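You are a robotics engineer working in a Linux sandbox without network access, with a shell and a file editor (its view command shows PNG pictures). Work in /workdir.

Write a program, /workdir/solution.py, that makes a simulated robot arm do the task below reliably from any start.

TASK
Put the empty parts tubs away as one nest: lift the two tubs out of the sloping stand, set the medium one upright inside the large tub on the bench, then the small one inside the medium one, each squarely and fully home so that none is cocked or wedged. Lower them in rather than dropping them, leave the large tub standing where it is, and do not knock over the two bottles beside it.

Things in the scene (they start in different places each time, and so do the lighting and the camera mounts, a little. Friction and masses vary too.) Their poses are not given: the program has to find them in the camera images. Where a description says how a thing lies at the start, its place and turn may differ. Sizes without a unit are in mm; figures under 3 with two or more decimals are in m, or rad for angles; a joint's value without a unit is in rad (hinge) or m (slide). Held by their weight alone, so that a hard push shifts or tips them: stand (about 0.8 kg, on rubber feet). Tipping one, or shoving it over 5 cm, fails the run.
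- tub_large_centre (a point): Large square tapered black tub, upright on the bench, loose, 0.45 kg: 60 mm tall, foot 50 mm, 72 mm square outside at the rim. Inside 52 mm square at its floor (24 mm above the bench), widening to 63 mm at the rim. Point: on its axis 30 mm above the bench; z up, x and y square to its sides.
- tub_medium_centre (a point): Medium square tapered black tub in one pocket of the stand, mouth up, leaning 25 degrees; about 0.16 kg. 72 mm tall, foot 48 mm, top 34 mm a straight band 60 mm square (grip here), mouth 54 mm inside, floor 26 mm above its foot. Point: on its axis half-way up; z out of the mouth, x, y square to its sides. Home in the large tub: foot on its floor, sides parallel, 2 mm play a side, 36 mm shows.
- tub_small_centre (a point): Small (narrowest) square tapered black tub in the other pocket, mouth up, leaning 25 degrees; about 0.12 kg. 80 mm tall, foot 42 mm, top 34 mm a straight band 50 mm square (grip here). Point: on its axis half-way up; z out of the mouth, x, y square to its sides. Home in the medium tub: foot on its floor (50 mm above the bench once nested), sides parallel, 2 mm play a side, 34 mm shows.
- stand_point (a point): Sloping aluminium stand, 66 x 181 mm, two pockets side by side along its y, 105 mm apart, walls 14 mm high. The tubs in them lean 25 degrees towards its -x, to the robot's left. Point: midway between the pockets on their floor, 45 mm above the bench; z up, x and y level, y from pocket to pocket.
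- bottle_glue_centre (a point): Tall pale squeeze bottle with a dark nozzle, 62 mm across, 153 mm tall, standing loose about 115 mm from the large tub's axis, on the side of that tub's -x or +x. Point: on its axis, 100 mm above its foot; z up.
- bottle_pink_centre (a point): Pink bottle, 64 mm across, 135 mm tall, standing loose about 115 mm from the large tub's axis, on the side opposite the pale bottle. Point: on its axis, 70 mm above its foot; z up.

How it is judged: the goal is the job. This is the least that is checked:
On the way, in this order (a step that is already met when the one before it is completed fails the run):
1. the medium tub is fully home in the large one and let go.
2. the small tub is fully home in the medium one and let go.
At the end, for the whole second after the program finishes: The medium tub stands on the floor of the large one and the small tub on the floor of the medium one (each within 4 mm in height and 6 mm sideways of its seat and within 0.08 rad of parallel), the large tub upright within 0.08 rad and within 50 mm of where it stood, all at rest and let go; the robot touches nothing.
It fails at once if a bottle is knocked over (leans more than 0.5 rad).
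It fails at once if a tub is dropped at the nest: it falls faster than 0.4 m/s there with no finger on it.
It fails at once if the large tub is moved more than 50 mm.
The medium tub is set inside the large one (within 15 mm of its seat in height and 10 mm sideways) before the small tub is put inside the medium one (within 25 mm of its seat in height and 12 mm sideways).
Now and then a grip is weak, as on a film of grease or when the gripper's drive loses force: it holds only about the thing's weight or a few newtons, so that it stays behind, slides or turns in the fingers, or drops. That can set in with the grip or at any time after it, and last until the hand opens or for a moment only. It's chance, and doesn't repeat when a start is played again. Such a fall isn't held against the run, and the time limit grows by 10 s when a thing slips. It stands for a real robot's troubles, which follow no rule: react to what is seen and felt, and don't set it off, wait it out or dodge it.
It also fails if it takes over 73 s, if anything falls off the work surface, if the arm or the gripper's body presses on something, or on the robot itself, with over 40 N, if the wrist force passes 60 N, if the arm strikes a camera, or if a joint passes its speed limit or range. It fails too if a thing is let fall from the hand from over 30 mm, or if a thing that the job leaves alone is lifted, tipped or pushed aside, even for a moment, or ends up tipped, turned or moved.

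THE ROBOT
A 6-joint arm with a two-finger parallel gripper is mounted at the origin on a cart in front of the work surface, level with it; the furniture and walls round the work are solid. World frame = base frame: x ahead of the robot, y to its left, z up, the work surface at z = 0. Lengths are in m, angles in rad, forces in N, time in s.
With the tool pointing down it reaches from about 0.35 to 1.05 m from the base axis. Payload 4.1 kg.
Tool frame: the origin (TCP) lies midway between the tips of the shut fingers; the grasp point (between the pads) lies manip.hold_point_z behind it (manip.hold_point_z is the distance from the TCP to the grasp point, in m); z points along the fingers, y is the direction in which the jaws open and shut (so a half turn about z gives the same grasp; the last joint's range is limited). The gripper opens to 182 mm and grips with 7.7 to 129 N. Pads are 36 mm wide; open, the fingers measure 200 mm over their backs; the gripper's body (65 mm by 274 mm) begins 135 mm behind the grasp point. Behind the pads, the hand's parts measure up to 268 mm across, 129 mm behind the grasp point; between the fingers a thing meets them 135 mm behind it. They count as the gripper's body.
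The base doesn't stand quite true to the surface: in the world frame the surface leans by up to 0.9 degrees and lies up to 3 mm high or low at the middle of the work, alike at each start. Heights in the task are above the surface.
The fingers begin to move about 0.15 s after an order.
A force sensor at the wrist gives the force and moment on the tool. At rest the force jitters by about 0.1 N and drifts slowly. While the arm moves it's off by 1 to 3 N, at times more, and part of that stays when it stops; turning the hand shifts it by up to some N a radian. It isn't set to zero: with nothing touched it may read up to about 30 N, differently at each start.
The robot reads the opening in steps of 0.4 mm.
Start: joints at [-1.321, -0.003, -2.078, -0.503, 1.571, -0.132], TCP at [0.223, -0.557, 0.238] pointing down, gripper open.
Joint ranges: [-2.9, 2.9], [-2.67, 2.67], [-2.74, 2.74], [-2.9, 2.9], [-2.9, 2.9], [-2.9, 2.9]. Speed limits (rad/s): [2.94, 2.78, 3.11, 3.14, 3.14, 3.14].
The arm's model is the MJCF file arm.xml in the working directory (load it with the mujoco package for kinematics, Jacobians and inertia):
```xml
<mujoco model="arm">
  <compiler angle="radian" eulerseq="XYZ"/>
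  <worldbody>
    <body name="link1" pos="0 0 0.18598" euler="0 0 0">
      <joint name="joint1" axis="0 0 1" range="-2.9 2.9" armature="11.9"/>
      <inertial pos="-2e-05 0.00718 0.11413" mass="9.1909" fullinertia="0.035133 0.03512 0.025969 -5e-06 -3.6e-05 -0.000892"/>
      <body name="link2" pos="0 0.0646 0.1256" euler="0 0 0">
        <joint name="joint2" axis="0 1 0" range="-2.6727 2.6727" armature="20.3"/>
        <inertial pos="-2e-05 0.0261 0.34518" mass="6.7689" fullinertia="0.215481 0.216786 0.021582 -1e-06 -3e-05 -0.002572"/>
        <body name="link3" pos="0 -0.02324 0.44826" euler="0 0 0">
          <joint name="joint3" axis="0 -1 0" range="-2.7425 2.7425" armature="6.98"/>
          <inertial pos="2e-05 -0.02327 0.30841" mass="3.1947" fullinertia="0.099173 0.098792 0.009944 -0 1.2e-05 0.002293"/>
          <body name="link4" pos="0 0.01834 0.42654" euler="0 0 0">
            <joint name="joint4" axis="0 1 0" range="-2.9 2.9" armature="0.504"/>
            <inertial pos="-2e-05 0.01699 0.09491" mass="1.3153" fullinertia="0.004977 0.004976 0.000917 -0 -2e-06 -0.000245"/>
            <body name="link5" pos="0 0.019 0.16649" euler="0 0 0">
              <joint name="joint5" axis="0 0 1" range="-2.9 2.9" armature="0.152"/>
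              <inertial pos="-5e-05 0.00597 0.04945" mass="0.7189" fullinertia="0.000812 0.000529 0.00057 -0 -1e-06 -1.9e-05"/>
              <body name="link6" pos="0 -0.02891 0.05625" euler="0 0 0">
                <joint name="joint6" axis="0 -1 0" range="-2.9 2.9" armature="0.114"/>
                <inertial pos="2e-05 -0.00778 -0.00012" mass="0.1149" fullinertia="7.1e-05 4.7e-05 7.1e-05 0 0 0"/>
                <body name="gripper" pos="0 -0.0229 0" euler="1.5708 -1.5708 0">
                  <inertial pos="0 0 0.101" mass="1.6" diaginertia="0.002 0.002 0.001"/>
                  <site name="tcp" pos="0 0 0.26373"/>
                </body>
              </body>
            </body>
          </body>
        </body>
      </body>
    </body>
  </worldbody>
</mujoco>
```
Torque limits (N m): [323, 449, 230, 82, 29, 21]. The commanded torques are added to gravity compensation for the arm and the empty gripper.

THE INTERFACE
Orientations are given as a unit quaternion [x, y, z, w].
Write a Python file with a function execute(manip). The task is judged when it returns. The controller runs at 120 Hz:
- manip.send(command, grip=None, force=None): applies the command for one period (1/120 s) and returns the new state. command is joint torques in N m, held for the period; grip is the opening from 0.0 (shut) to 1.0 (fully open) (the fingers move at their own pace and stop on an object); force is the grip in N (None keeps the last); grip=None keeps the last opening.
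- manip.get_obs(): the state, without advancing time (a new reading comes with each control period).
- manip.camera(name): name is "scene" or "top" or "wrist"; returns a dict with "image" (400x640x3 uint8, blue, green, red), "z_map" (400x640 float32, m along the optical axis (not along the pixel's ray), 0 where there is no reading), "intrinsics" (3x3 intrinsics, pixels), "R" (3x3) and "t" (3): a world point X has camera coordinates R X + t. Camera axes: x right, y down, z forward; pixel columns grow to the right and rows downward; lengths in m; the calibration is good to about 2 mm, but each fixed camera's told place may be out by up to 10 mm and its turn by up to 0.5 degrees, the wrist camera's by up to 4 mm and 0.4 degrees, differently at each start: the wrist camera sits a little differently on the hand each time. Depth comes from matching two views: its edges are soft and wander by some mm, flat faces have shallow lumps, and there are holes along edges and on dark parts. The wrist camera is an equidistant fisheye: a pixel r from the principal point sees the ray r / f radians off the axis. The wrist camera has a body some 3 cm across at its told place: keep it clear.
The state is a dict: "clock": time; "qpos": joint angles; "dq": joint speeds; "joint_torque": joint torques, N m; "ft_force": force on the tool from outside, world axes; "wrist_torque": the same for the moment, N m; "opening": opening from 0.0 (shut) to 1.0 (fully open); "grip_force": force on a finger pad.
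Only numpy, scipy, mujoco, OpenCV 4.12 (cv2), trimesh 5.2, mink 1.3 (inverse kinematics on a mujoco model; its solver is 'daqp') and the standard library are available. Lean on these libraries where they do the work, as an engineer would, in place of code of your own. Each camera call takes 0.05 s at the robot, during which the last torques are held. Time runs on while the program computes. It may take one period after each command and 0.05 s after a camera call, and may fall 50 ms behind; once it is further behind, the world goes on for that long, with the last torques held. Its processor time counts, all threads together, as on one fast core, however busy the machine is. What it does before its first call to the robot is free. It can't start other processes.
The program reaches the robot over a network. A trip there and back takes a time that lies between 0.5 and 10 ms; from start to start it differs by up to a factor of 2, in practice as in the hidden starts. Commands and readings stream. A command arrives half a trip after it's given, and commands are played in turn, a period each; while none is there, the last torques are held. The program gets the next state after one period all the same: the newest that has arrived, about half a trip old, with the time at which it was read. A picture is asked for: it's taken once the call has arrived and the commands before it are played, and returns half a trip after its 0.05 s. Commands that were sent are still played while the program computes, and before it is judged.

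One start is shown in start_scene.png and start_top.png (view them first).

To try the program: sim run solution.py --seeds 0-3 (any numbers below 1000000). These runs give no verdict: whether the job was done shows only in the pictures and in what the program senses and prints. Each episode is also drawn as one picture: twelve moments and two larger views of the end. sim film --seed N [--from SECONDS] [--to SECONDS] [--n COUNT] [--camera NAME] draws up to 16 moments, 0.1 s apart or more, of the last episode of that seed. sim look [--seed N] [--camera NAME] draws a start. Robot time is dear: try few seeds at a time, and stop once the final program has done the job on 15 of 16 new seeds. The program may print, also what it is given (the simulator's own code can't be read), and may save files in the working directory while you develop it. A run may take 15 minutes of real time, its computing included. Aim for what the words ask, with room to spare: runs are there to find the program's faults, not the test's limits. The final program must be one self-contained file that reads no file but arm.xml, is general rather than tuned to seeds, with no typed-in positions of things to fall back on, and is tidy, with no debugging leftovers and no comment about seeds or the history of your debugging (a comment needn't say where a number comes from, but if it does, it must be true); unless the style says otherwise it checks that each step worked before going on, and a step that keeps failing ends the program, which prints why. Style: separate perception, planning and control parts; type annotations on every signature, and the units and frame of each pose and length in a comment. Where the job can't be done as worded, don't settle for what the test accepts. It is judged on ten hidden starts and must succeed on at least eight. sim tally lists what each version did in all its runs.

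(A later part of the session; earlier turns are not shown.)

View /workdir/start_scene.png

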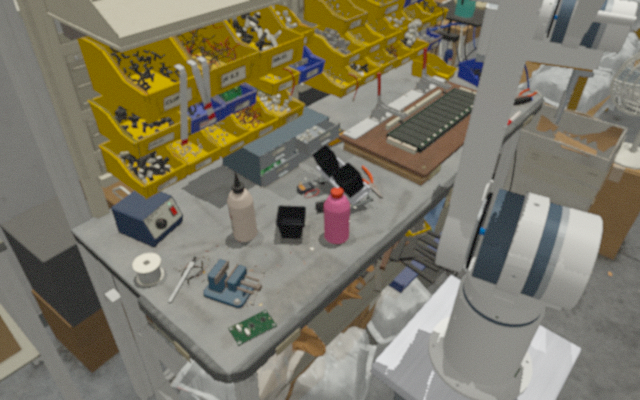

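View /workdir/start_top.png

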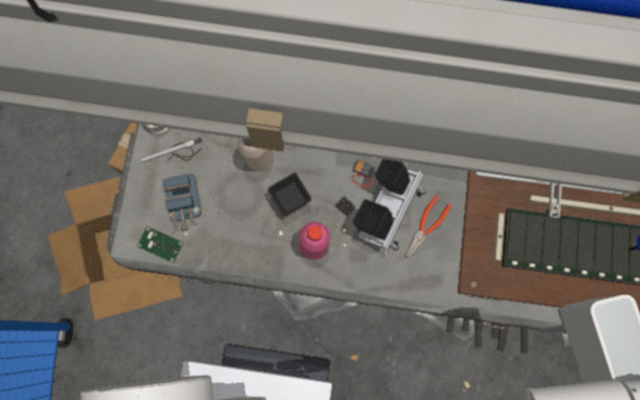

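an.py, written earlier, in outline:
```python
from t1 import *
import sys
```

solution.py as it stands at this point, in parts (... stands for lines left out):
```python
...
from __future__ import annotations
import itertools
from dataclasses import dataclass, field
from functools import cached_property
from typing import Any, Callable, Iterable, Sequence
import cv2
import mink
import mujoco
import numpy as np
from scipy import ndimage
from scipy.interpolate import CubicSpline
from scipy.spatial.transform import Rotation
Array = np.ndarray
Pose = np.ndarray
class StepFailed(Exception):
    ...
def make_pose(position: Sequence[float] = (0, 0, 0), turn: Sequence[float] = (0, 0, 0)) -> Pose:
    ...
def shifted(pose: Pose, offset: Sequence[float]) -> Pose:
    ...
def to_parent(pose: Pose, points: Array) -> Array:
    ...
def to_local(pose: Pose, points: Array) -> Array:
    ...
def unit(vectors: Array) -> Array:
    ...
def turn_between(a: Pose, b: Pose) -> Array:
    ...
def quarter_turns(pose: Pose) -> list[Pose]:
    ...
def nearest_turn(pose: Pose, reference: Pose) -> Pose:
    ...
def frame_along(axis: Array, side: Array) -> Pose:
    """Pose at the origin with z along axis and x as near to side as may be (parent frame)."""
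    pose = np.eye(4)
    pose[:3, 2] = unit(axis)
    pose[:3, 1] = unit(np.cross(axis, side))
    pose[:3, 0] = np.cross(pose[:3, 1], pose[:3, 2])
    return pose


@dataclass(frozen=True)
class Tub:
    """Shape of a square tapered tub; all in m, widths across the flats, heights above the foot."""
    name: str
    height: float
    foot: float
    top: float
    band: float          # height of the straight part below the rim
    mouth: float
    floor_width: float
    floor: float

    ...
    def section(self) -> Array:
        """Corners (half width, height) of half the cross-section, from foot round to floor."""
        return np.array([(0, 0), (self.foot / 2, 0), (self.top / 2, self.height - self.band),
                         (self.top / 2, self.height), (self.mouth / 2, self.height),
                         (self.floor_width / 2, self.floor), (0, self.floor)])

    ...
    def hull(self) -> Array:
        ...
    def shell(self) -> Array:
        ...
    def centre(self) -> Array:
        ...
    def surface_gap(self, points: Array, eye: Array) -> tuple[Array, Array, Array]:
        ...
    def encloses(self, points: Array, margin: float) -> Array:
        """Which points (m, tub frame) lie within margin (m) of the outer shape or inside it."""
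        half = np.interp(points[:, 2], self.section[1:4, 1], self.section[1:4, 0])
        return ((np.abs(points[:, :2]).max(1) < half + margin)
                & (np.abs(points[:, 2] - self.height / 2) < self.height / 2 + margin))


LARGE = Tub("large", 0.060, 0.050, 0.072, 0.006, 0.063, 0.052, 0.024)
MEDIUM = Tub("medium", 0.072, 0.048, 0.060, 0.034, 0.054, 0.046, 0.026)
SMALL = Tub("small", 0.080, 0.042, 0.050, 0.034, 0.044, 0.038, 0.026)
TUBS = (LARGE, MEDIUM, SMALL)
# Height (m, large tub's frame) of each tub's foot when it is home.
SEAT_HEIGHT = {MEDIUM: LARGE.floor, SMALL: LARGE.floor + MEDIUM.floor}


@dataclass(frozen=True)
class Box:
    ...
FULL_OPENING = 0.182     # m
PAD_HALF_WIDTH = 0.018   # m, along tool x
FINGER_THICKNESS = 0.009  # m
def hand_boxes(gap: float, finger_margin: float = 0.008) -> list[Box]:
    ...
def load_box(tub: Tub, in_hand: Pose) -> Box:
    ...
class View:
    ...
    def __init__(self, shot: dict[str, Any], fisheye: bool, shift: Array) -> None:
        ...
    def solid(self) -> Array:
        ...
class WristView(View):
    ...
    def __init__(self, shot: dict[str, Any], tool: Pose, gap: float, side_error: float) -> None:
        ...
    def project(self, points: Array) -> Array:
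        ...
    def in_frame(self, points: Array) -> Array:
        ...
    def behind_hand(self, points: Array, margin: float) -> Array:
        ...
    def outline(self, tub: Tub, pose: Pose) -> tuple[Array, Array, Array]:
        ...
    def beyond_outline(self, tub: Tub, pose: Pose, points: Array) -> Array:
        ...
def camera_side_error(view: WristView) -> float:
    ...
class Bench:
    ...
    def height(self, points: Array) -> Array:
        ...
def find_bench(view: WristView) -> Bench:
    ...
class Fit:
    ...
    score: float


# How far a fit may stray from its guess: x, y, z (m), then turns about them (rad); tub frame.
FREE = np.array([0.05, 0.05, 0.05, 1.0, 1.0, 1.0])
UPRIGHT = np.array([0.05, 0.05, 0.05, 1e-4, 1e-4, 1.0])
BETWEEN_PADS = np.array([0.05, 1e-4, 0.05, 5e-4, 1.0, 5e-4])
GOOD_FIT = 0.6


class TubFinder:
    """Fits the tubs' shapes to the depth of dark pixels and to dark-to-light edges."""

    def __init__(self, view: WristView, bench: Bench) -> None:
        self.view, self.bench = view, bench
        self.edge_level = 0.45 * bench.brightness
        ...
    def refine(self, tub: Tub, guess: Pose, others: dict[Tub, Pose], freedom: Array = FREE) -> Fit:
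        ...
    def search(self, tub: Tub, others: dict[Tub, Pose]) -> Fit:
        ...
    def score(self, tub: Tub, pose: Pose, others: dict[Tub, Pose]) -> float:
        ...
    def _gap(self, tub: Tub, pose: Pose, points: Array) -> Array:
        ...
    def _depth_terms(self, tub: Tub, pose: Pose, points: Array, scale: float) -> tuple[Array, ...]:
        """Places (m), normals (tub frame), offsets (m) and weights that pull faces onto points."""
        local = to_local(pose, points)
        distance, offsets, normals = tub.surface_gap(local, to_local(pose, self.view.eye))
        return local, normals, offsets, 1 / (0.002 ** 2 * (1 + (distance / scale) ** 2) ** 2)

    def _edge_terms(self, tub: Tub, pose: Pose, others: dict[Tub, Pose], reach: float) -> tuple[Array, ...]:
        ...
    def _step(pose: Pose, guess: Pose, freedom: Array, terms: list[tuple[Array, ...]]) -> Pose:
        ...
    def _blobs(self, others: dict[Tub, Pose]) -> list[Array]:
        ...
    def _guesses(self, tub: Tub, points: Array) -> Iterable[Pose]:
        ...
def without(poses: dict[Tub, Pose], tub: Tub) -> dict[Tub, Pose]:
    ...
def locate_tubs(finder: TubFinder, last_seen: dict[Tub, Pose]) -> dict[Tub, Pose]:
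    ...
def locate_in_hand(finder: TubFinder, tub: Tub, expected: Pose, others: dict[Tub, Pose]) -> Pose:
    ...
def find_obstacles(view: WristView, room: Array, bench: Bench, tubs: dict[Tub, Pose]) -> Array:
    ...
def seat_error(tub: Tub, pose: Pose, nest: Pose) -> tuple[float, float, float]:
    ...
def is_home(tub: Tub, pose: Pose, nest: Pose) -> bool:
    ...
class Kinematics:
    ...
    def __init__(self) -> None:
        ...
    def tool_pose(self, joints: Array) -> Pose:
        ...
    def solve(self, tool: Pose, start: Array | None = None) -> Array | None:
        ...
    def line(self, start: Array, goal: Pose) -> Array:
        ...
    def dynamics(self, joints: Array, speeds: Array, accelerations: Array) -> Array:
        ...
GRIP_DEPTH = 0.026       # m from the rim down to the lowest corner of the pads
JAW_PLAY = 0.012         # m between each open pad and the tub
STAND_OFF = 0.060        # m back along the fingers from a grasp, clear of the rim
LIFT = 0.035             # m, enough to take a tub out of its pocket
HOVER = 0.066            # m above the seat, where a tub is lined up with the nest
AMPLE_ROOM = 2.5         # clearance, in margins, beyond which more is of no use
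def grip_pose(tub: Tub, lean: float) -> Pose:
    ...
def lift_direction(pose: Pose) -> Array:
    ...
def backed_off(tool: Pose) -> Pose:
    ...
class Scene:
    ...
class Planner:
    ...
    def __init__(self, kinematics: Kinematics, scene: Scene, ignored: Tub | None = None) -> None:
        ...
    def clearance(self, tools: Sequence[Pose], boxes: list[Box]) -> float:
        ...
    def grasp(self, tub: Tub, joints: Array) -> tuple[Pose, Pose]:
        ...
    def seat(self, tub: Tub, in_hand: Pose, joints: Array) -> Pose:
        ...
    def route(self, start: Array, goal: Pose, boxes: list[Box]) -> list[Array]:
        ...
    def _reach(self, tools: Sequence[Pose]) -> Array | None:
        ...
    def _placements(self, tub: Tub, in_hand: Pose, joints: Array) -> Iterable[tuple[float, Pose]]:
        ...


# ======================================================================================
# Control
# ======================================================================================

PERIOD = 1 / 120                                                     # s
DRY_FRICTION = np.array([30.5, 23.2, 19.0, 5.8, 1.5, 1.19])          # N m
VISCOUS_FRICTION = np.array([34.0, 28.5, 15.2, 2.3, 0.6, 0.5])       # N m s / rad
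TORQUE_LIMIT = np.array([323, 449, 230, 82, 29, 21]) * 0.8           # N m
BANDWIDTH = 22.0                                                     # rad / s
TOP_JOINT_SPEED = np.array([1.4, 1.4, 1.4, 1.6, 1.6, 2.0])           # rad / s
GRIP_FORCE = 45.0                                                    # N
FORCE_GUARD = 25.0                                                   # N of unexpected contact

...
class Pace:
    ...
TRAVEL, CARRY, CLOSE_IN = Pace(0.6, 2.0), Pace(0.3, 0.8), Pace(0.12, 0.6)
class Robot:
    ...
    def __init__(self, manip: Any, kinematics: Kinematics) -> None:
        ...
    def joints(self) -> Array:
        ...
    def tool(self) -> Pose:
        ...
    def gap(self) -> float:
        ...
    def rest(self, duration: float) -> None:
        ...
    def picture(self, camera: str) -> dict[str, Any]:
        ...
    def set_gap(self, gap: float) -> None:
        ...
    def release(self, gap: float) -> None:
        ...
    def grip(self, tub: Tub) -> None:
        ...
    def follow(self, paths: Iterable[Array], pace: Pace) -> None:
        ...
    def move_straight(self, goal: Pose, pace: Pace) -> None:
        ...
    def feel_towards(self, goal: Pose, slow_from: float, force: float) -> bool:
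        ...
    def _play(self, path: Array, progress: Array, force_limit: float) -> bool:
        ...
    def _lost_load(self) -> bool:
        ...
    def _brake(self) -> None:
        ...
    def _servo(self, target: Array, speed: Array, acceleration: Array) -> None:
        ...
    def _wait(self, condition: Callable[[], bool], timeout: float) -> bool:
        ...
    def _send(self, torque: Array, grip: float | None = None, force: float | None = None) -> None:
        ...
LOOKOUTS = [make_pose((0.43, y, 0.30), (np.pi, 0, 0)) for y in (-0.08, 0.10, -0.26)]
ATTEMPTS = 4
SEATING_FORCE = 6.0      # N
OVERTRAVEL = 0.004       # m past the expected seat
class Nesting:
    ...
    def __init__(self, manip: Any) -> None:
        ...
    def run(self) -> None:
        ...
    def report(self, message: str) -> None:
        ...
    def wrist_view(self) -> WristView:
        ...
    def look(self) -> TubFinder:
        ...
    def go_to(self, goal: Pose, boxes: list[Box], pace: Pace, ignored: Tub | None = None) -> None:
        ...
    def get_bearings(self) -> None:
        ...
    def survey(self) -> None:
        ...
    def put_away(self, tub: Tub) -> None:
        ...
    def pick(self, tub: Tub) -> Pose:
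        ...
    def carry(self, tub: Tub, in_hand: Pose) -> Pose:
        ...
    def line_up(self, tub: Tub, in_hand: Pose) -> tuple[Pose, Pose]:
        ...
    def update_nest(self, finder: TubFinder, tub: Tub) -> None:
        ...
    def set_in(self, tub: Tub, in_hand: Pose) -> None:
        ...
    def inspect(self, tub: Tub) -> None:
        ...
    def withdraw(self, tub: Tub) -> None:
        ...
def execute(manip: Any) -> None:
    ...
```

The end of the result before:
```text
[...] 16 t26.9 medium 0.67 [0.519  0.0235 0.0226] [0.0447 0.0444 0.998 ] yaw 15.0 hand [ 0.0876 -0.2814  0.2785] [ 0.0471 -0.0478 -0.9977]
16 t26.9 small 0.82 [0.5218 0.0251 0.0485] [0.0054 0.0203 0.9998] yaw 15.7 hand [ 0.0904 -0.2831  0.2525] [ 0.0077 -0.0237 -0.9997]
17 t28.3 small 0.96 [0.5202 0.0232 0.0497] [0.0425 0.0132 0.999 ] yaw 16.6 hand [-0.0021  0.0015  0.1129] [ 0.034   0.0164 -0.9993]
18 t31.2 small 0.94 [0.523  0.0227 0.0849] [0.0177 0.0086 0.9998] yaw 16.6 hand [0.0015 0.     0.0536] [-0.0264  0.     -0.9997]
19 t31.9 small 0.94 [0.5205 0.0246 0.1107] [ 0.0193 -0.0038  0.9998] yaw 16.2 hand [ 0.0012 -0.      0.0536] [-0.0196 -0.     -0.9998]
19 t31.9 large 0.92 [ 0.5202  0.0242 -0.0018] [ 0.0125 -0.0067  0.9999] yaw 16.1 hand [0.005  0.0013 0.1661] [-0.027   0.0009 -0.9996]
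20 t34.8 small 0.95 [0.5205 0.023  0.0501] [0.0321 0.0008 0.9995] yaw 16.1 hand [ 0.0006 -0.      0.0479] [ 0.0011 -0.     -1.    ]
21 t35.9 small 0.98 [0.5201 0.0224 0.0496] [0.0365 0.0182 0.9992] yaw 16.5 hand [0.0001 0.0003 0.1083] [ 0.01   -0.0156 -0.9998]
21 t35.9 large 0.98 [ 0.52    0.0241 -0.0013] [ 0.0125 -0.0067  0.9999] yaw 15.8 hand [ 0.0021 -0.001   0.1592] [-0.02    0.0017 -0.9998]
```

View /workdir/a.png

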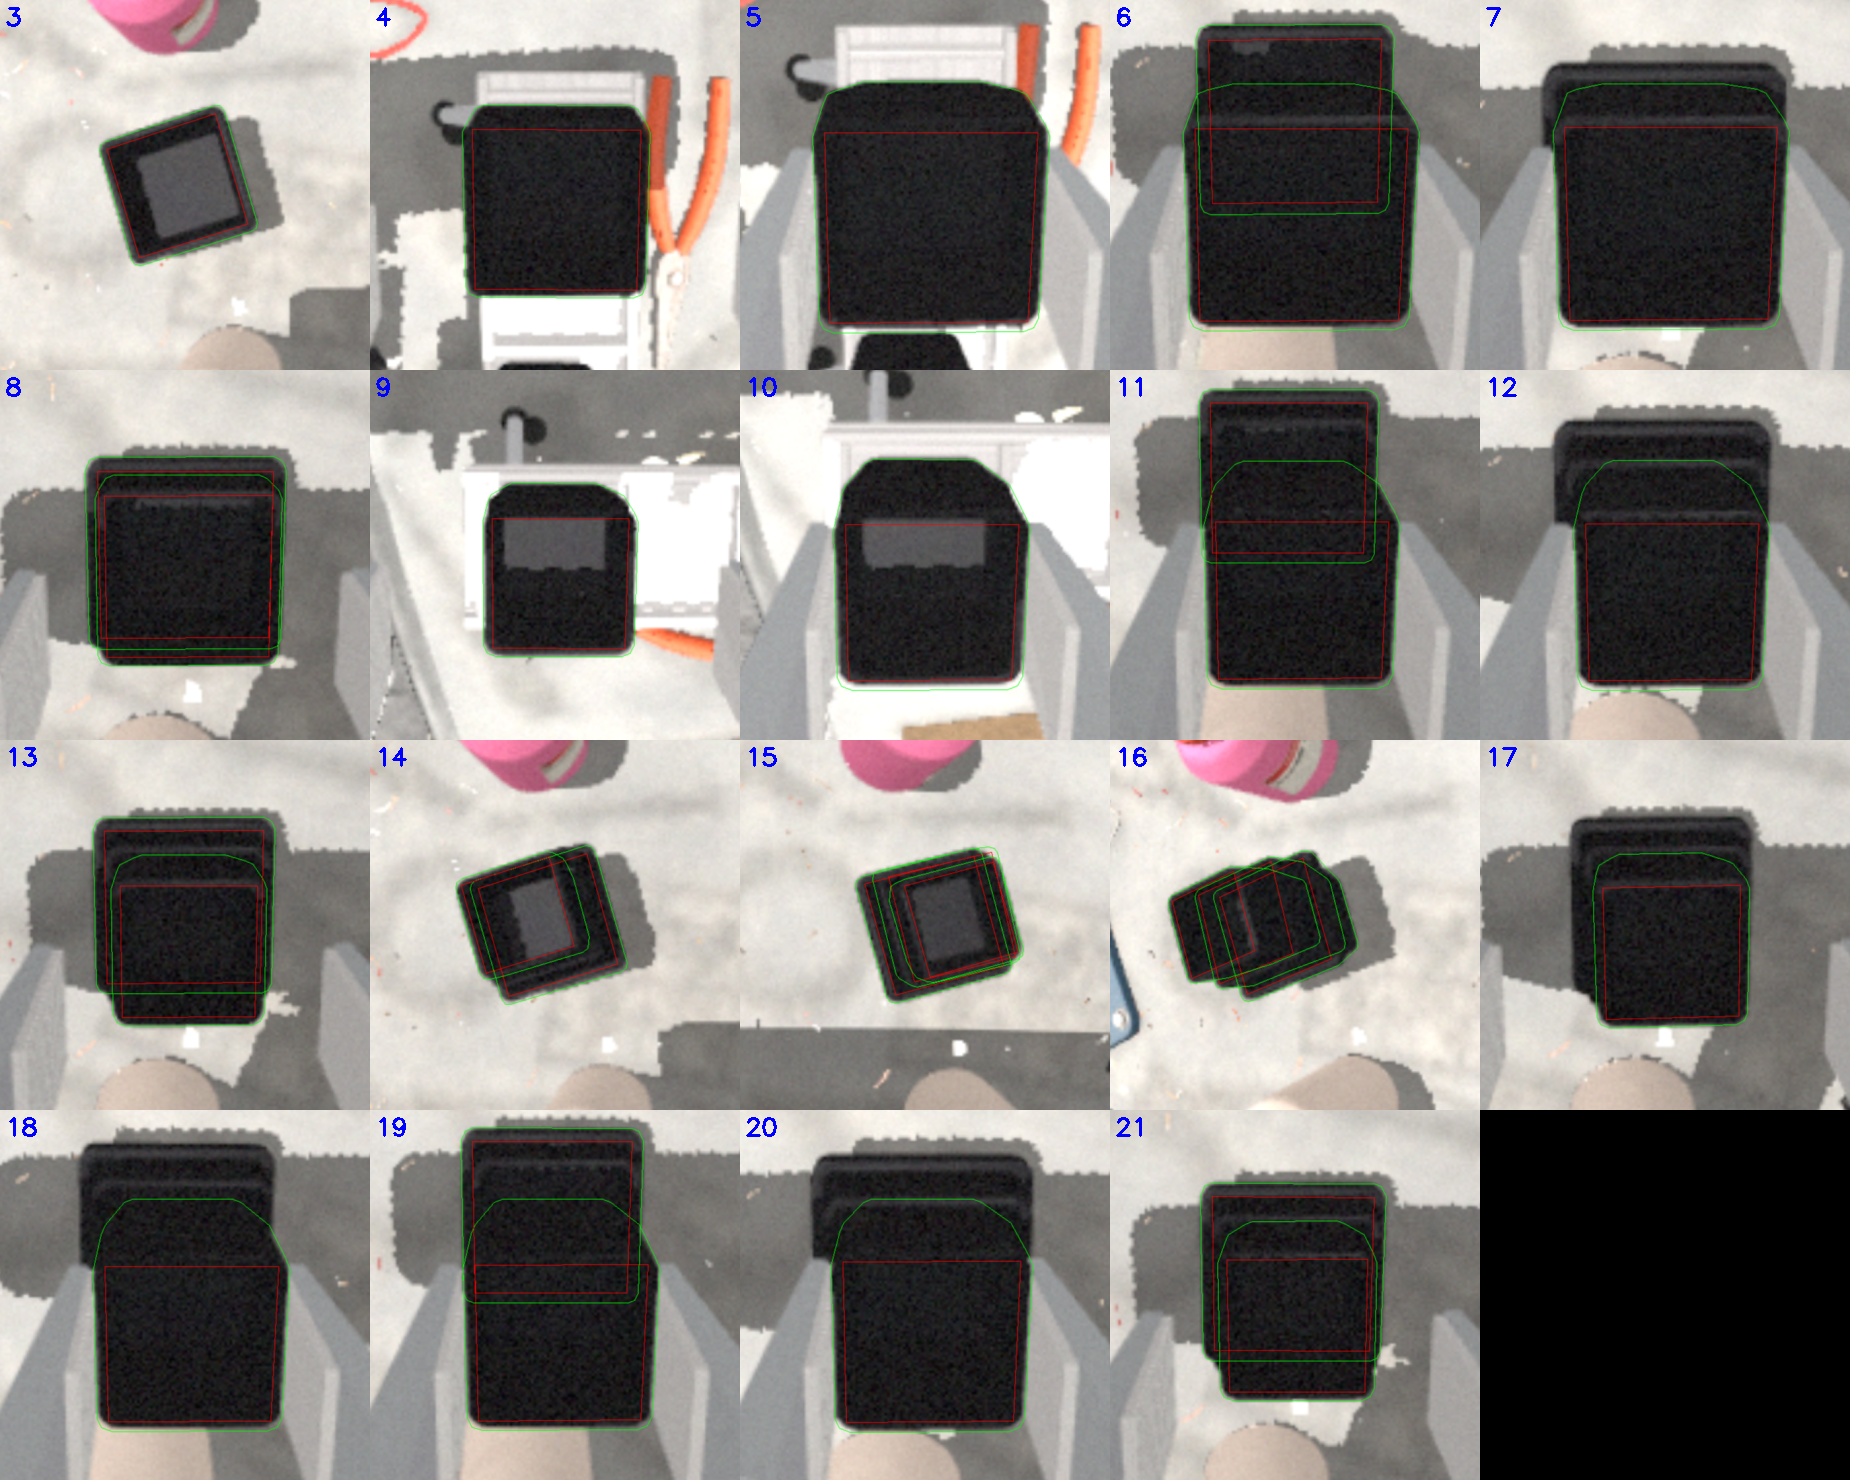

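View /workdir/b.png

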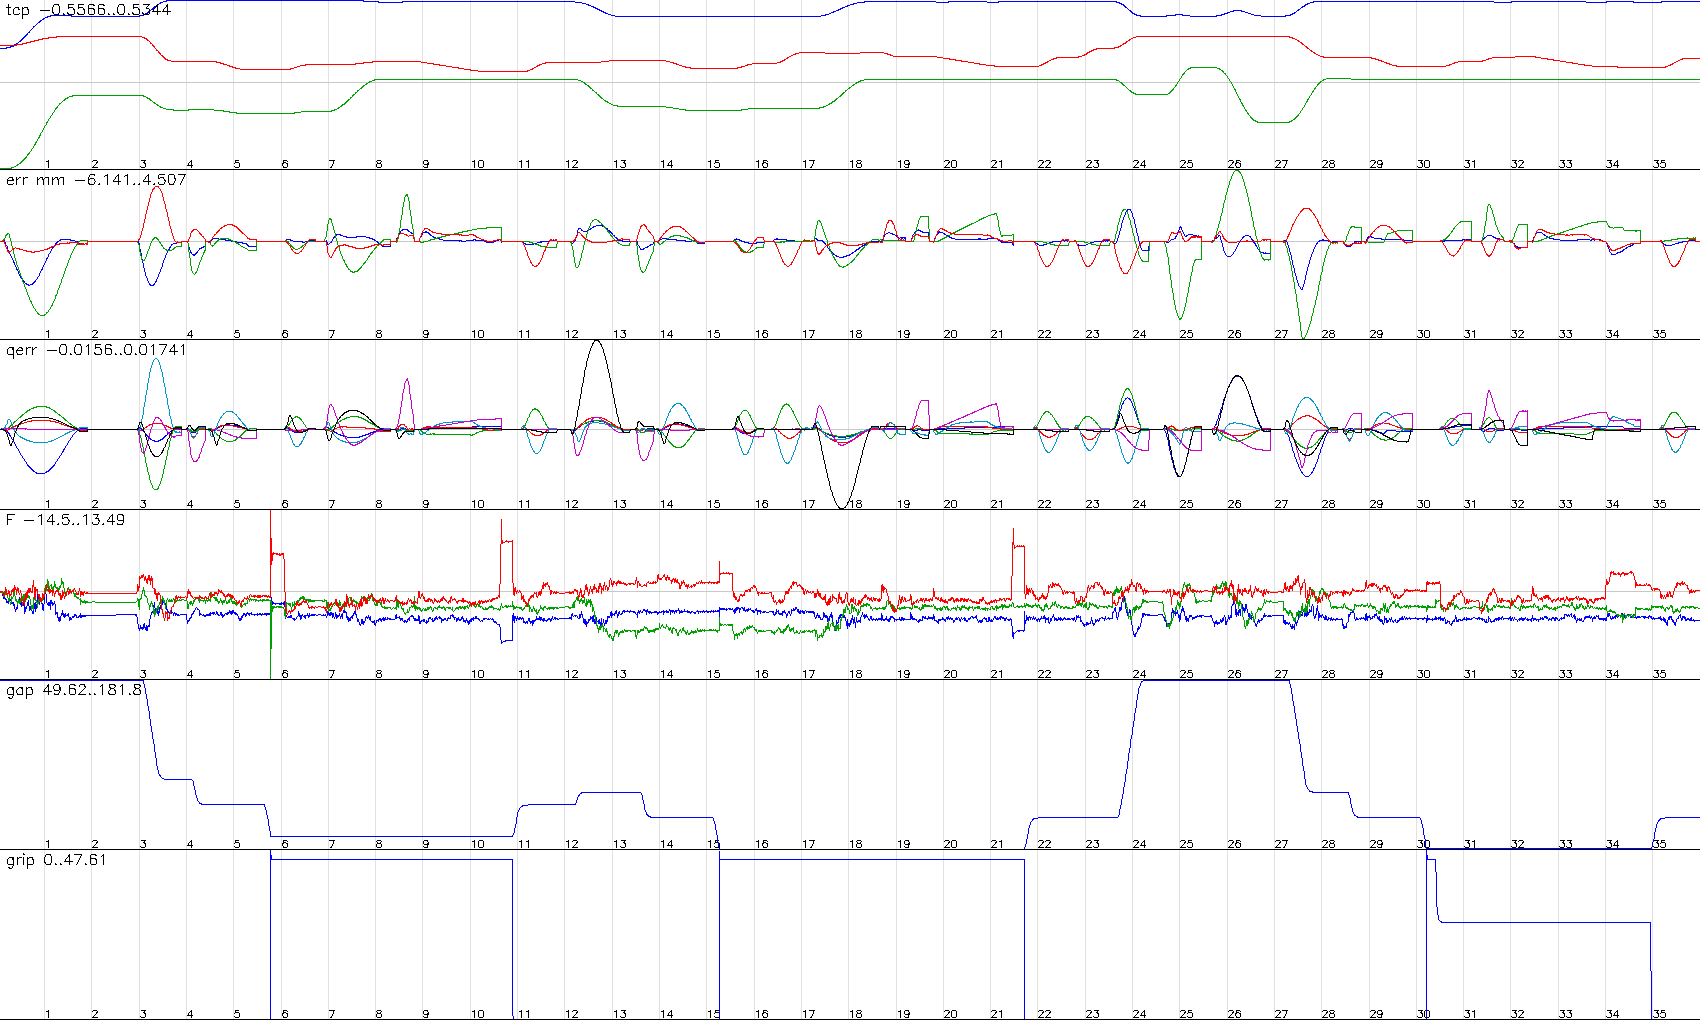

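```bash
cd /workdir; python an.py r0 | cut -c1-170; cat > t3.py <<'E'
from an import *
for n in('r0','r1'):
  d=load(n);L=d['log'];q,dq,tau=L[:,1:7],L[:,7:13],L[:,13:19]
  from scipy import ndimage
  a=ndimage.gaussian_filter1d(np.gradient(dq,1/120,axis=0),3,axis=0)
  r=ndimage.gaussian_filter1d(np.roll(tau,1,0),3,axis=0)-np.array([K.dynamics(*x) for x in zip(q,dq,a)])
  for j in range(6):
    k=ndimage.binary_erosion(abs(dq[:,j])>.01,iterations=6)
    A=np.c_[np.sign(dq[k,j]),dq[k,j],np.ones(k.sum())];x=np.linalg.lstsq(A,r[k,j],rcond=None)[0];print(j,x,(A@x-r[k,j]).std())
d=load('r0');f=d['F'](3);tubs=S.locate_tubs(f,{})
ov=S.View(d['shots'][0][2],False,np.zeros(3));room=ov.points[ov.solid()];room=room[np.linalg.norm(room[:,:2]-[.223,-.557],axis=1)>.2]
P=S.find_obstacles(f.view,room,d['b'],tubs);print(len(P))
col=cv2.applyColorMap(np.clip(P[:,2]/.6*255,0,255).astype('u1'),cv2.COLORMAP_TURBO)[:,0]
k=abs(P[:,1])<.4
cv2.imwrite('c.png',np.hstack([plot(P,col,(0,1),(.25,-.5),(.9,.4),.001,P[:,2]),plot(P[k],col[k],(0,2),(.25,-.1),(.9,.8),.001)]))
d=load('r1');ims=[]
for i in (4,5,6,8,10,13):
    f=d['F'](i);s,n,g,o,fr,p,sc=[x for x in d['fits'] if x[0]==i][0];t=TB[n]
    v=f.view;u0,v0=v.project(S.to_parent(p,t.centre)).astype(int);W=np.s_[v0-60:v0+80,u0-60:u0+60]
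    X=v.points[W].reshape(-1,3);dist,off,nn=t.surface_gap(S.to_local(p,X),S.to_local(p,v.eye))
    im=cv2.applyColorMap(np.clip(128+off/.004*128,0,255).astype('u1').reshape(140,120),cv2.COLORMAP_TURBO);im[~v.valid[W]|(dist.reshape(140,120)>.01)]=0
    loc=S.to_local(p,X)[(abs(S.to_local(p,X)[:,1])<.012)&v.valid[W].ravel()]
    pl=plot(loc,np.zeros((len(loc),3)),(0,2),(-.045,-.005),(.045,.09),.00025)
    sec=np.vstack([t.section,t.section[::-1]*[-1,1]]);cv2.polylines(pl,[np.c_[(sec[:,0]+.045)/.00025,(.09-sec[:,1])/.00025].astype('i4')],0,(0,0,255))
    ims.append(np.vstack([cv2.resize(im,None,fx=3,fy=3,interpolation=0),pl]))
cv2.imwrite('d.png',np.hstack(ims))
E
python t3.py
```

View /workdir/c.png

View /workdir/d.png

```text
3 t2.0 large 0.97 [ 0.494  -0.2455 -0.0014] [ 0.0133 -0.0027  0.9999] yaw 19.6 hand [0.0639 0.1653 0.3016] [ 0.0137  0.0028 -0.9999]
3 t2.0 medium 0.93 [ 0.4755 -0.0025  0.0405] [-0.0707  0.3526  0.9331] yaw 14.6 hand [ 0.0453 -0.0777  0.2596] [-0.0706 -0.3525 -0.9332]
3 t2.0 small 0.96 [0.5774 0.0249 0.0379] [-0.0892  0.3938  0.9149] yaw 13.3 hand [ 0.1471 -0.1051  0.2623] [-0.0891 -0.3936 -0.915 ]
4 t3.9 medium 0.97 [ 0.4774 -0.0061  0.0429] [-0.0958  0.4138  0.9053] yaw 14.1 hand [0.0009 0.0049 0.1052] [-0.0087 -0.0722 -0.9974]
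5 t6.8 medium 0.98 [0.4733 0.0087 0.0746] [-0.0946  0.4131  0.9058] yaw 14.1 hand [-0.0007 -0.      0.0456] [ 0.0009 -0.     -1.    ]
6 t10.1 medium 0.96 [ 0.4946 -0.2445  0.0884] [ 0.0213 -0.0227  0.9995] yaw 19.6 hand [-0.0019 -0.0001  0.0457] [ 0.0222 -0.0001 -0.9998]
6 t10.1 large 0.87 [ 0.4959 -0.2441 -0.0006] [ 0.0133 -0.0027  0.9999] yaw 19.8 hand [-0.0013 -0.0025  0.1347] [ 0.0007  0.0008 -1.    ]
7 t12.4 medium 0.94 [ 0.4972 -0.244   0.0234] [ 0.0114 -0.0032  0.9999] yaw 19.8 hand [-0.0016 -0.0001  0.0458] [ 0.0218 -0.     -0.9998]
8 t13.6 medium 0.97 [ 0.4962 -0.2431  0.0229] [ 0.0285 -0.0368  0.9989] yaw 19.4 hand [-0.0029  0.0003  0.1061] [ 0.0589 -0.0046 -0.9983]
8 t13.6 large 0.96 [ 0.4959 -0.2441 -0.0014] [ 0.0133 -0.0027  0.9999] yaw 19.5 hand [-0.0023  0.0006  0.1305] [ 0.0217 -0.0019 -0.9998]
9 t16.3 small 0.98 [0.5772 0.0234 0.0396] [-0.0838  0.403   0.9114] yaw 13.7 hand [-0.0006  0.0022  0.1131] [ 0.0073 -0.0093 -0.9999]
10 t19.1 small 0.97 [0.574  0.0382 0.0716] [-0.0939  0.3982  0.9125] yaw 14.0 hand [-0.      0.0002  0.0535] [-0.011   0.0001 -0.9999]
11 t22.1 large 0.35 [0.6049 0.1197 0.0482] [-0.3977  0.2286 -0.8886] yaw 0.1 hand [ 0.1747 -0.2001  0.2518] [-0.3978 -0.2291  0.8884]
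11 t22.1 medium 0.93 [ 0.4942 -0.2482  0.0224] [0.0343 0.0242 0.9991] yaw 19.4 hand [0.0641 0.1678 0.2779] [ 0.0343 -0.0234 -0.9991]
11 t22.1 small 0.96 [0.5897 0.0906 0.0244] [-0.0005  0.9937  0.1118] yaw 3.0 hand [ 0.1595 -0.1711  0.2756] [-0.0008 -0.9936 -0.1125]
12 t23.4 large 0.89 [ 0.4948 -0.2477 -0.0042] [ 0.0133 -0.0027  0.9999] yaw 21.0 hand [0.0652 0.3471 0.3041] [ 0.0127  0.0034 -0.9999]
12 t23.4 medium 0.88 [ 0.4951 -0.2474  0.0203] [ 0.0258 -0.0093  0.9996] yaw 19.4 hand [0.0655 0.3469 0.2796] [ 0.0251  0.01   -0.9996]
12 t23.4 small 0.94 [0.5899 0.0912 0.024 ] [-0.0023  0.9907  0.136 ] yaw 3.8 hand [0.1603 0.0083 0.2755] [-0.0022 -0.9906 -0.1366]
13 t26.0 medium 0.94 [ 0.4934 -0.2498  0.0218] [0.0454 0.0426 0.9981] yaw 19.1 hand [0.0636 0.1695 0.2785] [ 0.0453 -0.042  -0.9981]
13 t26.0 small 0.98 [0.5894 0.0903 0.0253] [0.0015 0.9947 0.1028] yaw 2.7 hand [ 0.1595 -0.1706  0.2747] [ 0.0013 -0.9946 -0.1035]
13 t26.0 large 0.93 [ 0.4941 -0.2464 -0.0042] [ 0.0133 -0.0027  0.9999] yaw 19.6 hand [0.0642 0.1661 0.3044] [ 0.0132  0.0033 -0.9999]
14 t28.2 medium 0.92 [ 0.4953 -0.2503  0.0221] [0.0085 0.0519 0.9986] yaw 19.8 hand [0.0657 0.1701 0.278 ] [ 0.0079 -0.0515 -0.9986]
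14 t28.2 small 0.97 [0.5896 0.0904 0.0249] [-0.0013  0.994   0.109 ] yaw 3.0 hand [ 0.1599 -0.1706  0.275 ] [-0.0015 -0.994  -0.1095]
14 t28.2 large 0.94 [ 0.4941 -0.2466 -0.0049] [ 0.0133 -0.0027  0.9999] yaw 19.7 hand [0.0645 0.1664 0.305 ] [ 0.0127  0.0032 -0.9999]
15 t30.4 medium 0.95 [ 0.4944 -0.2493  0.0221] [0.023  0.0348 0.9991] yaw 19.5 hand [0.0647 0.1691 0.278 ] [ 0.0224 -0.0343 -0.9992]
15 t30.4 small 0.96 [0.5895 0.0904 0.0252] [0.0013 0.995  0.1002] yaw 2.6 hand [ 0.1598 -0.1706  0.2747] [ 0.0011 -0.9949 -0.1007]
15 t30.4 large 0.94 [ 0.4941 -0.2467 -0.0051] [ 0.0133 -0.0027  0.9999] yaw 19.8 hand [0.0645 0.1665 0.3052] [ 0.0127  0.0031 -0.9999]
0 [29.3568 37.6896  0.0614] 1.8665499188913948
1 [22.8595 37.2871  0.1362] 2.344372793959972
2 [18.0685 22.8029  0.133 ] 0.714125067808013
3 [ 5.7888  2.3572 -0.0974] 0.15439267894420283
4 [ 2.1284  1.1158 -0.0311] 0.04590538734850848
5 [1.1886 0.5268 0.0018] 0.016724731285406136
0 [29.7829 36.9899 -0.0636] 1.2751116018543396
1 [23.112  36.1168 -0.4604] 1.84647460817728
2 [18.2536 21.4934  0.4211] 0.49595126339422574
3 [ 5.7686  2.3452 -0.1463] 0.25642639037172177
4 [ 2.1108  1.0972 -0.0498] 0.04634187934291577
5 [1.1904 0.5175 0.0022] 0.016348918752858866
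25633
```

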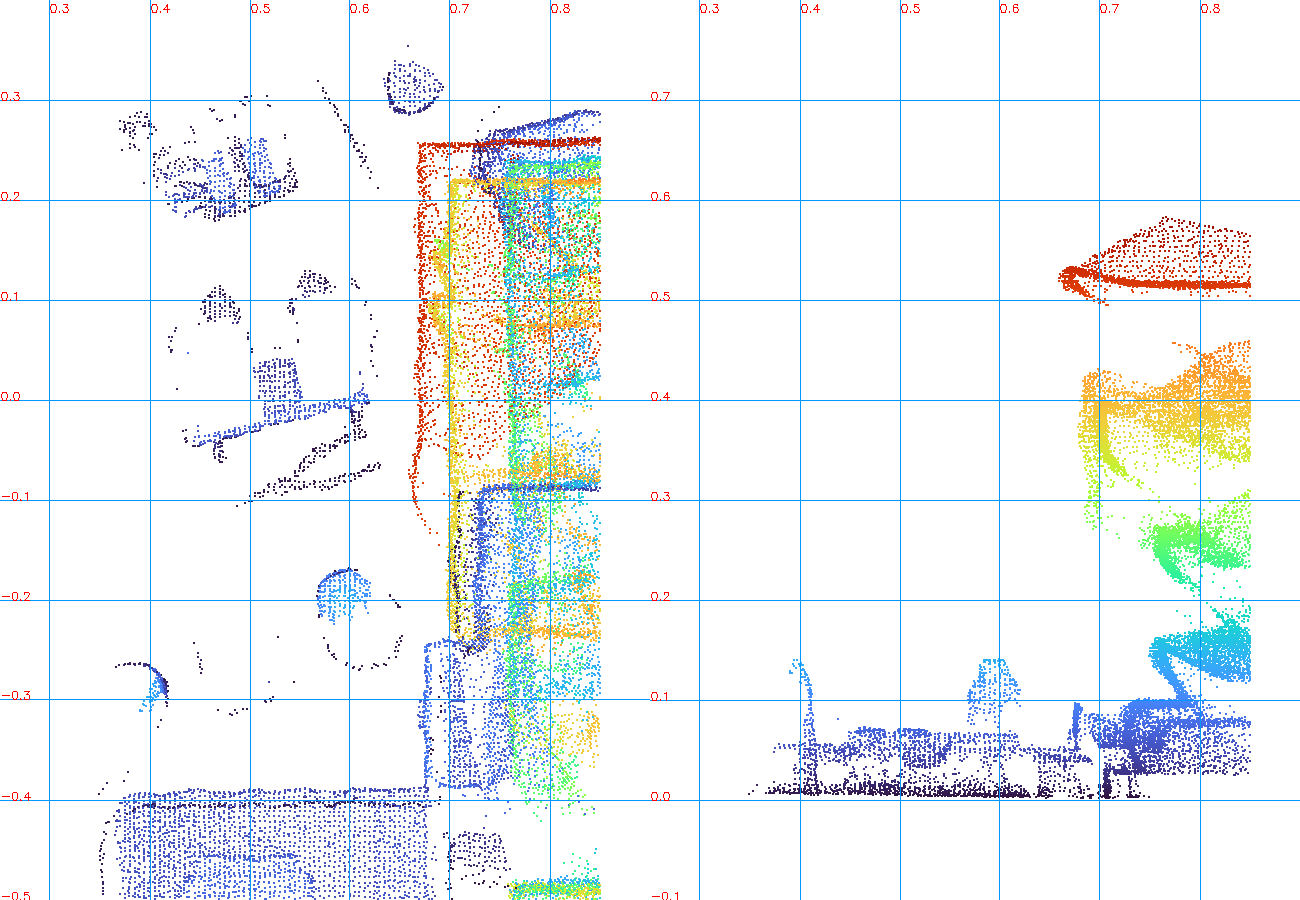

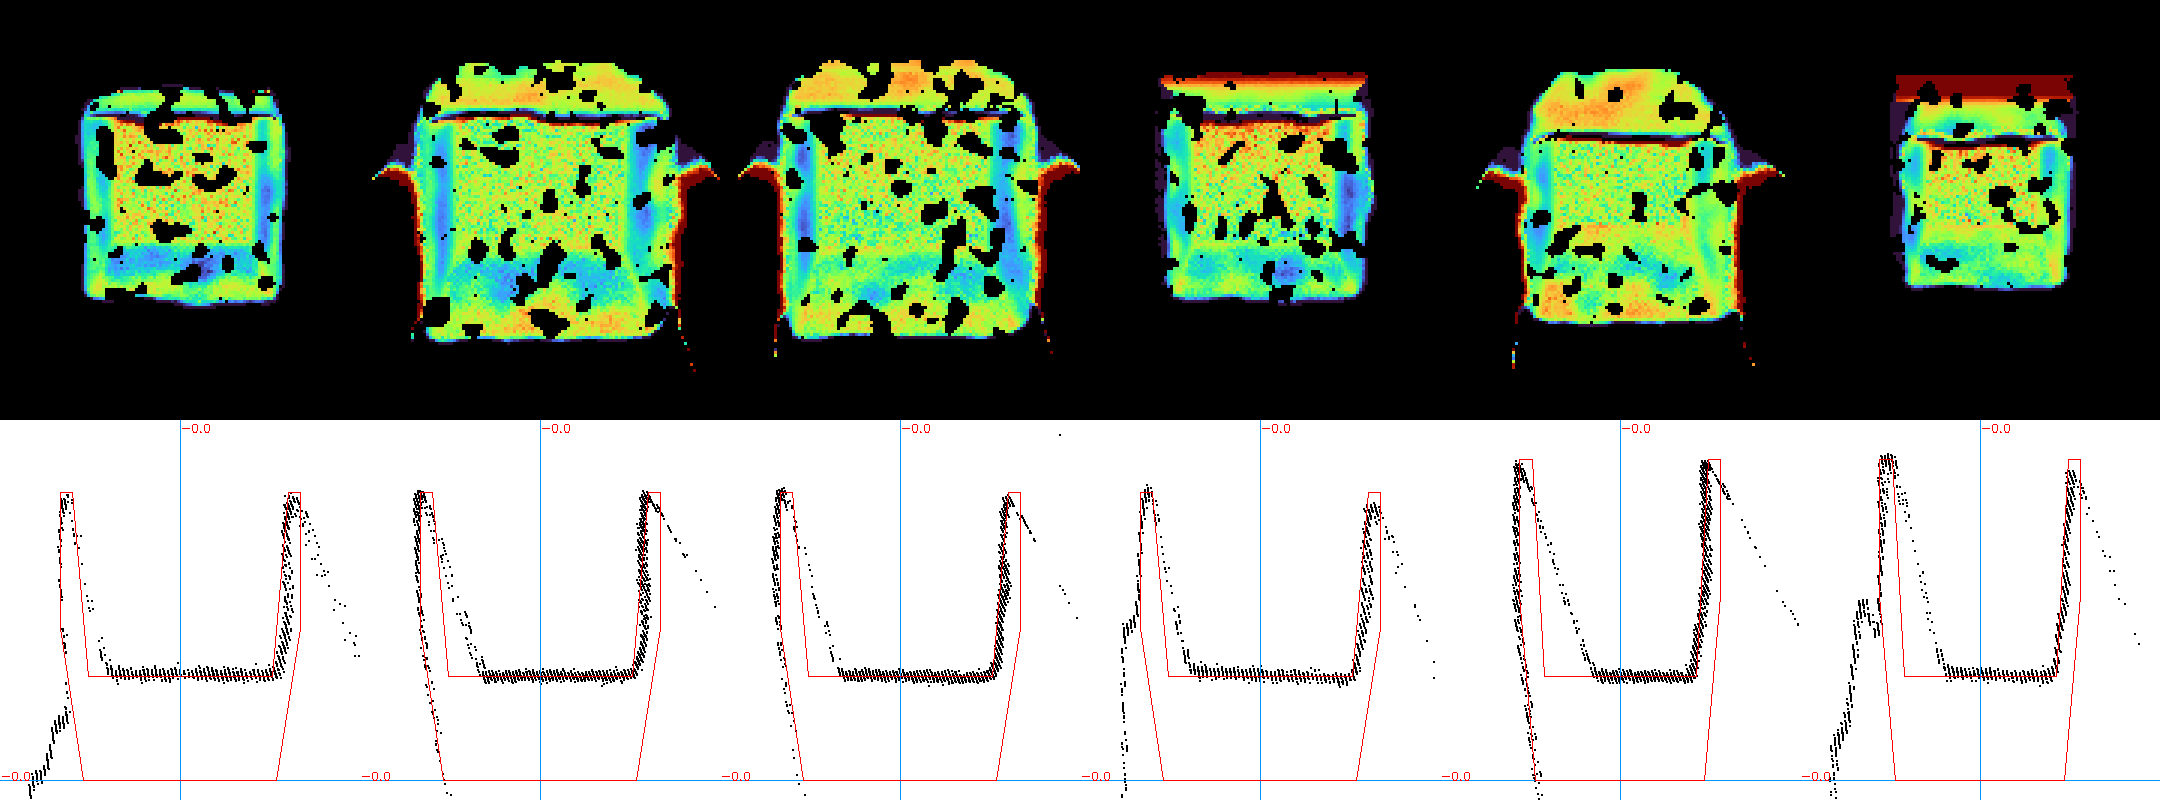

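```bash
cd /workdir; python - <<'E'
s=open('solution.py').read()
def R(a,b):
    global s
    assert s.count(a)==1,(s.count(a),a); s=s.replace(a,b)
R('''    mouth: float
    floor_width: float
''','''    mouth: float
    mouth_band: float    # the same on the inside
    floor_width: float
''')
R('''(self.mouth / 2, self.height),
                         (self.floor_width''','''(self.mouth / 2, self.height),
                         (self.mouth / 2, self.height - self.mouth_band),
                         (self.floor_width''')
R("0.006, 0.063, 0.052","0.006, 0.063, 0.001, 0.052")
R("0.054, 0.046, 0.026","0.054, 0.034, 0.050, 0.026")
R("0.044, 0.038, 0.026","0.044, 0.034, 0.040, 0.026")
R("5.8, 1.5, 1.19","5.8, 2.12, 1.19");R("[34.0, 28.5, 15.2, 2.3, 0.6, 0.5]","[34.0, 30.0, 17.0, 2.3, 1.1, 0.5]")
R('''        distance, offsets, normals = tub.surface_gap(local, to_local(pose, self.view.eye))
        return local, normals, offsets, 1 / (0.002 ** 2 * (1 + (distance / scale) ** 2) ** 2)''','''        eye = to_local(pose, self.view.eye)
        distance, offsets, normals = tub.surface_gap(local, eye)
        facing = np.abs((normals * unit(eye - local)).sum(1))
        spread = SP[0] + SP[1] * (1 - facing)            # m; edges wander, so steep faces are less sure
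        return local, normals, offsets, 1 / (spread * (1 + (distance / scale) ** 2)) ** 2''')
R("GOOD_FIT = 0.6\n","GOOD_FIT = 0.6\nSP=[.002,0]\n")
open('solution.py','w').write(s)
E
cat > t4.py <<'E'
from an import *
D={n:load(n) for n in('r0','r1')};F={}
cases=[('r1',3,'medium',25),('r1',3,'small',25),('r0',3,'medium',25),('r0',3,'small',25),('r1',4,'medium',25),('r1',9,'small',25),('r0',4,'medium',25),('r0',9,'small',25),('r1',8,'medium',0),('r1',13,'small',0),('r1',17,'small',0),('r1',21,'small',0),('r0',8,'medium',0),('r0',13,'medium',0),('r0',14,'medium',0),('r1',14,'small',0)]
held=[('r1',i,'medium') for i in(5,6,7)]+[('r1',i,'small') for i in(10,11,12)]+[('r0',i,'medium') for i in(5,6,7)]
def fit(r,i,n):
    d=D[r]
    if (r,i) not in F:F[r,i]=d['F'](i)
    f=F[r,i];s,n,g,o,fr,p,sc=max([x for x in d['fits'] if x[0]==i and x[1]==n],key=lambda x:x[6])
    return f,f.refine(TB[n],g if len(fr) and fr[1]<.01 else p,{TB[k]:v for k,v in o.items()},fr).pose
for sp in([.002,0],[.0015,.002],[.001,.004],[.001,.008],[.002,.008],[.0007,.003],[.004,0]):
    S.SP[:]=sp;e=[]
    for r,i,n,tr in cases:
        f,p=fit(r,i,n);e.append(np.arccos(p[:3,2]@D[r]['b'].pose[:3,2])-np.radians(tr))
    h=[]
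    for c in held:
        f,p=fit(*c);q=np.linalg.inv(f.view.tool)@p;h.append((q[0,2],q[0,3]))
    print(sp,np.round(np.array(e)*1e3),np.round(np.array(h).T[0]*1e3),np.round(np.array(h).T[1]*1e3,1))
E
python t4.py
```

```text
[0.002, 0] [-18. -12. -67. -17.   3.  26.   6.  -5.  11.   7.  10.   8.   9.  20.  18.  15.] [-17. -22. -19.  -8. -13. -37.   3. -10.  -2.] [ 0.5  1.   1.2  0.5  1.4  2.5 -0.7  0.4  0.3]
[0.0015, 0.002] [-18. -13. -70. -19.   4.  26.   3.  -6.  12.  15.  11.  14.   4.  25.  20.  20.] [-19. -20. -16. -14. -17. -35.   2.   3.   9.] [ 0.5  0.7  1.1  0.5  1.6  2.5 -0.7 -0.5 -0.2]
[0.001, 0.004] [-12. -14. -69. -21.   5.  26.  -2.  -6.  12.  24.   9.  24.   5.  34.  26.  27.] [-20. -17. -10. -21. -18. -24.   2.  10.  13.] [ 0.5  0.3  0.8  0.6  1.7  1.9 -0.7 -1.1 -0.3]
[0.001, 0.008] [-14. -14. -69. -22.   5.  25.  -1.  -8.  12.  33.   9.  29.   5.  39.  36.  29.] [-23. -14.  -4. -29. -21. -21.   0.  13.  14.] [ 0.5 -0.3  0.6  0.7  1.6  1.8 -0.7 -1.6 -0.4]
[0.002, 0.008] [-25. -14. -65. -21.   3.  25.   8.  -7.  12.  24.   7.  23.   5.  37.  32.  27.] [-24. -13. -10. -30. -21. -24.  -1.   5.  13.] [ 0.5 -0.5  0.8  0.7  1.7  1.9 -0.6 -1.2 -0.3]
[0.0007, 0.003] [ -5. -15. -70. -18.   4.  25.  -4.  -6.  12.  28.   9.  25.   4.  35.  27.  27.] [-18. -17. -12. -15. -18. -23.   6.  12.  13.] [ 0.5  0.7  0.9  0.5  1.7  1.9 -0.8 -1.  -0.3]
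[0.004, 0] [-26. -11. -66. -22.  -2.  22.  15.  -7.  13.   9.  10.   6.  11.  21.  28.  15.] [-22. -17. -19. -22. -15. -37.  -0.  -7.  -2.] [ 0.5  0.2  1.2  0.6  1.4  2.5 -0.6 -0.2  0.3]
```

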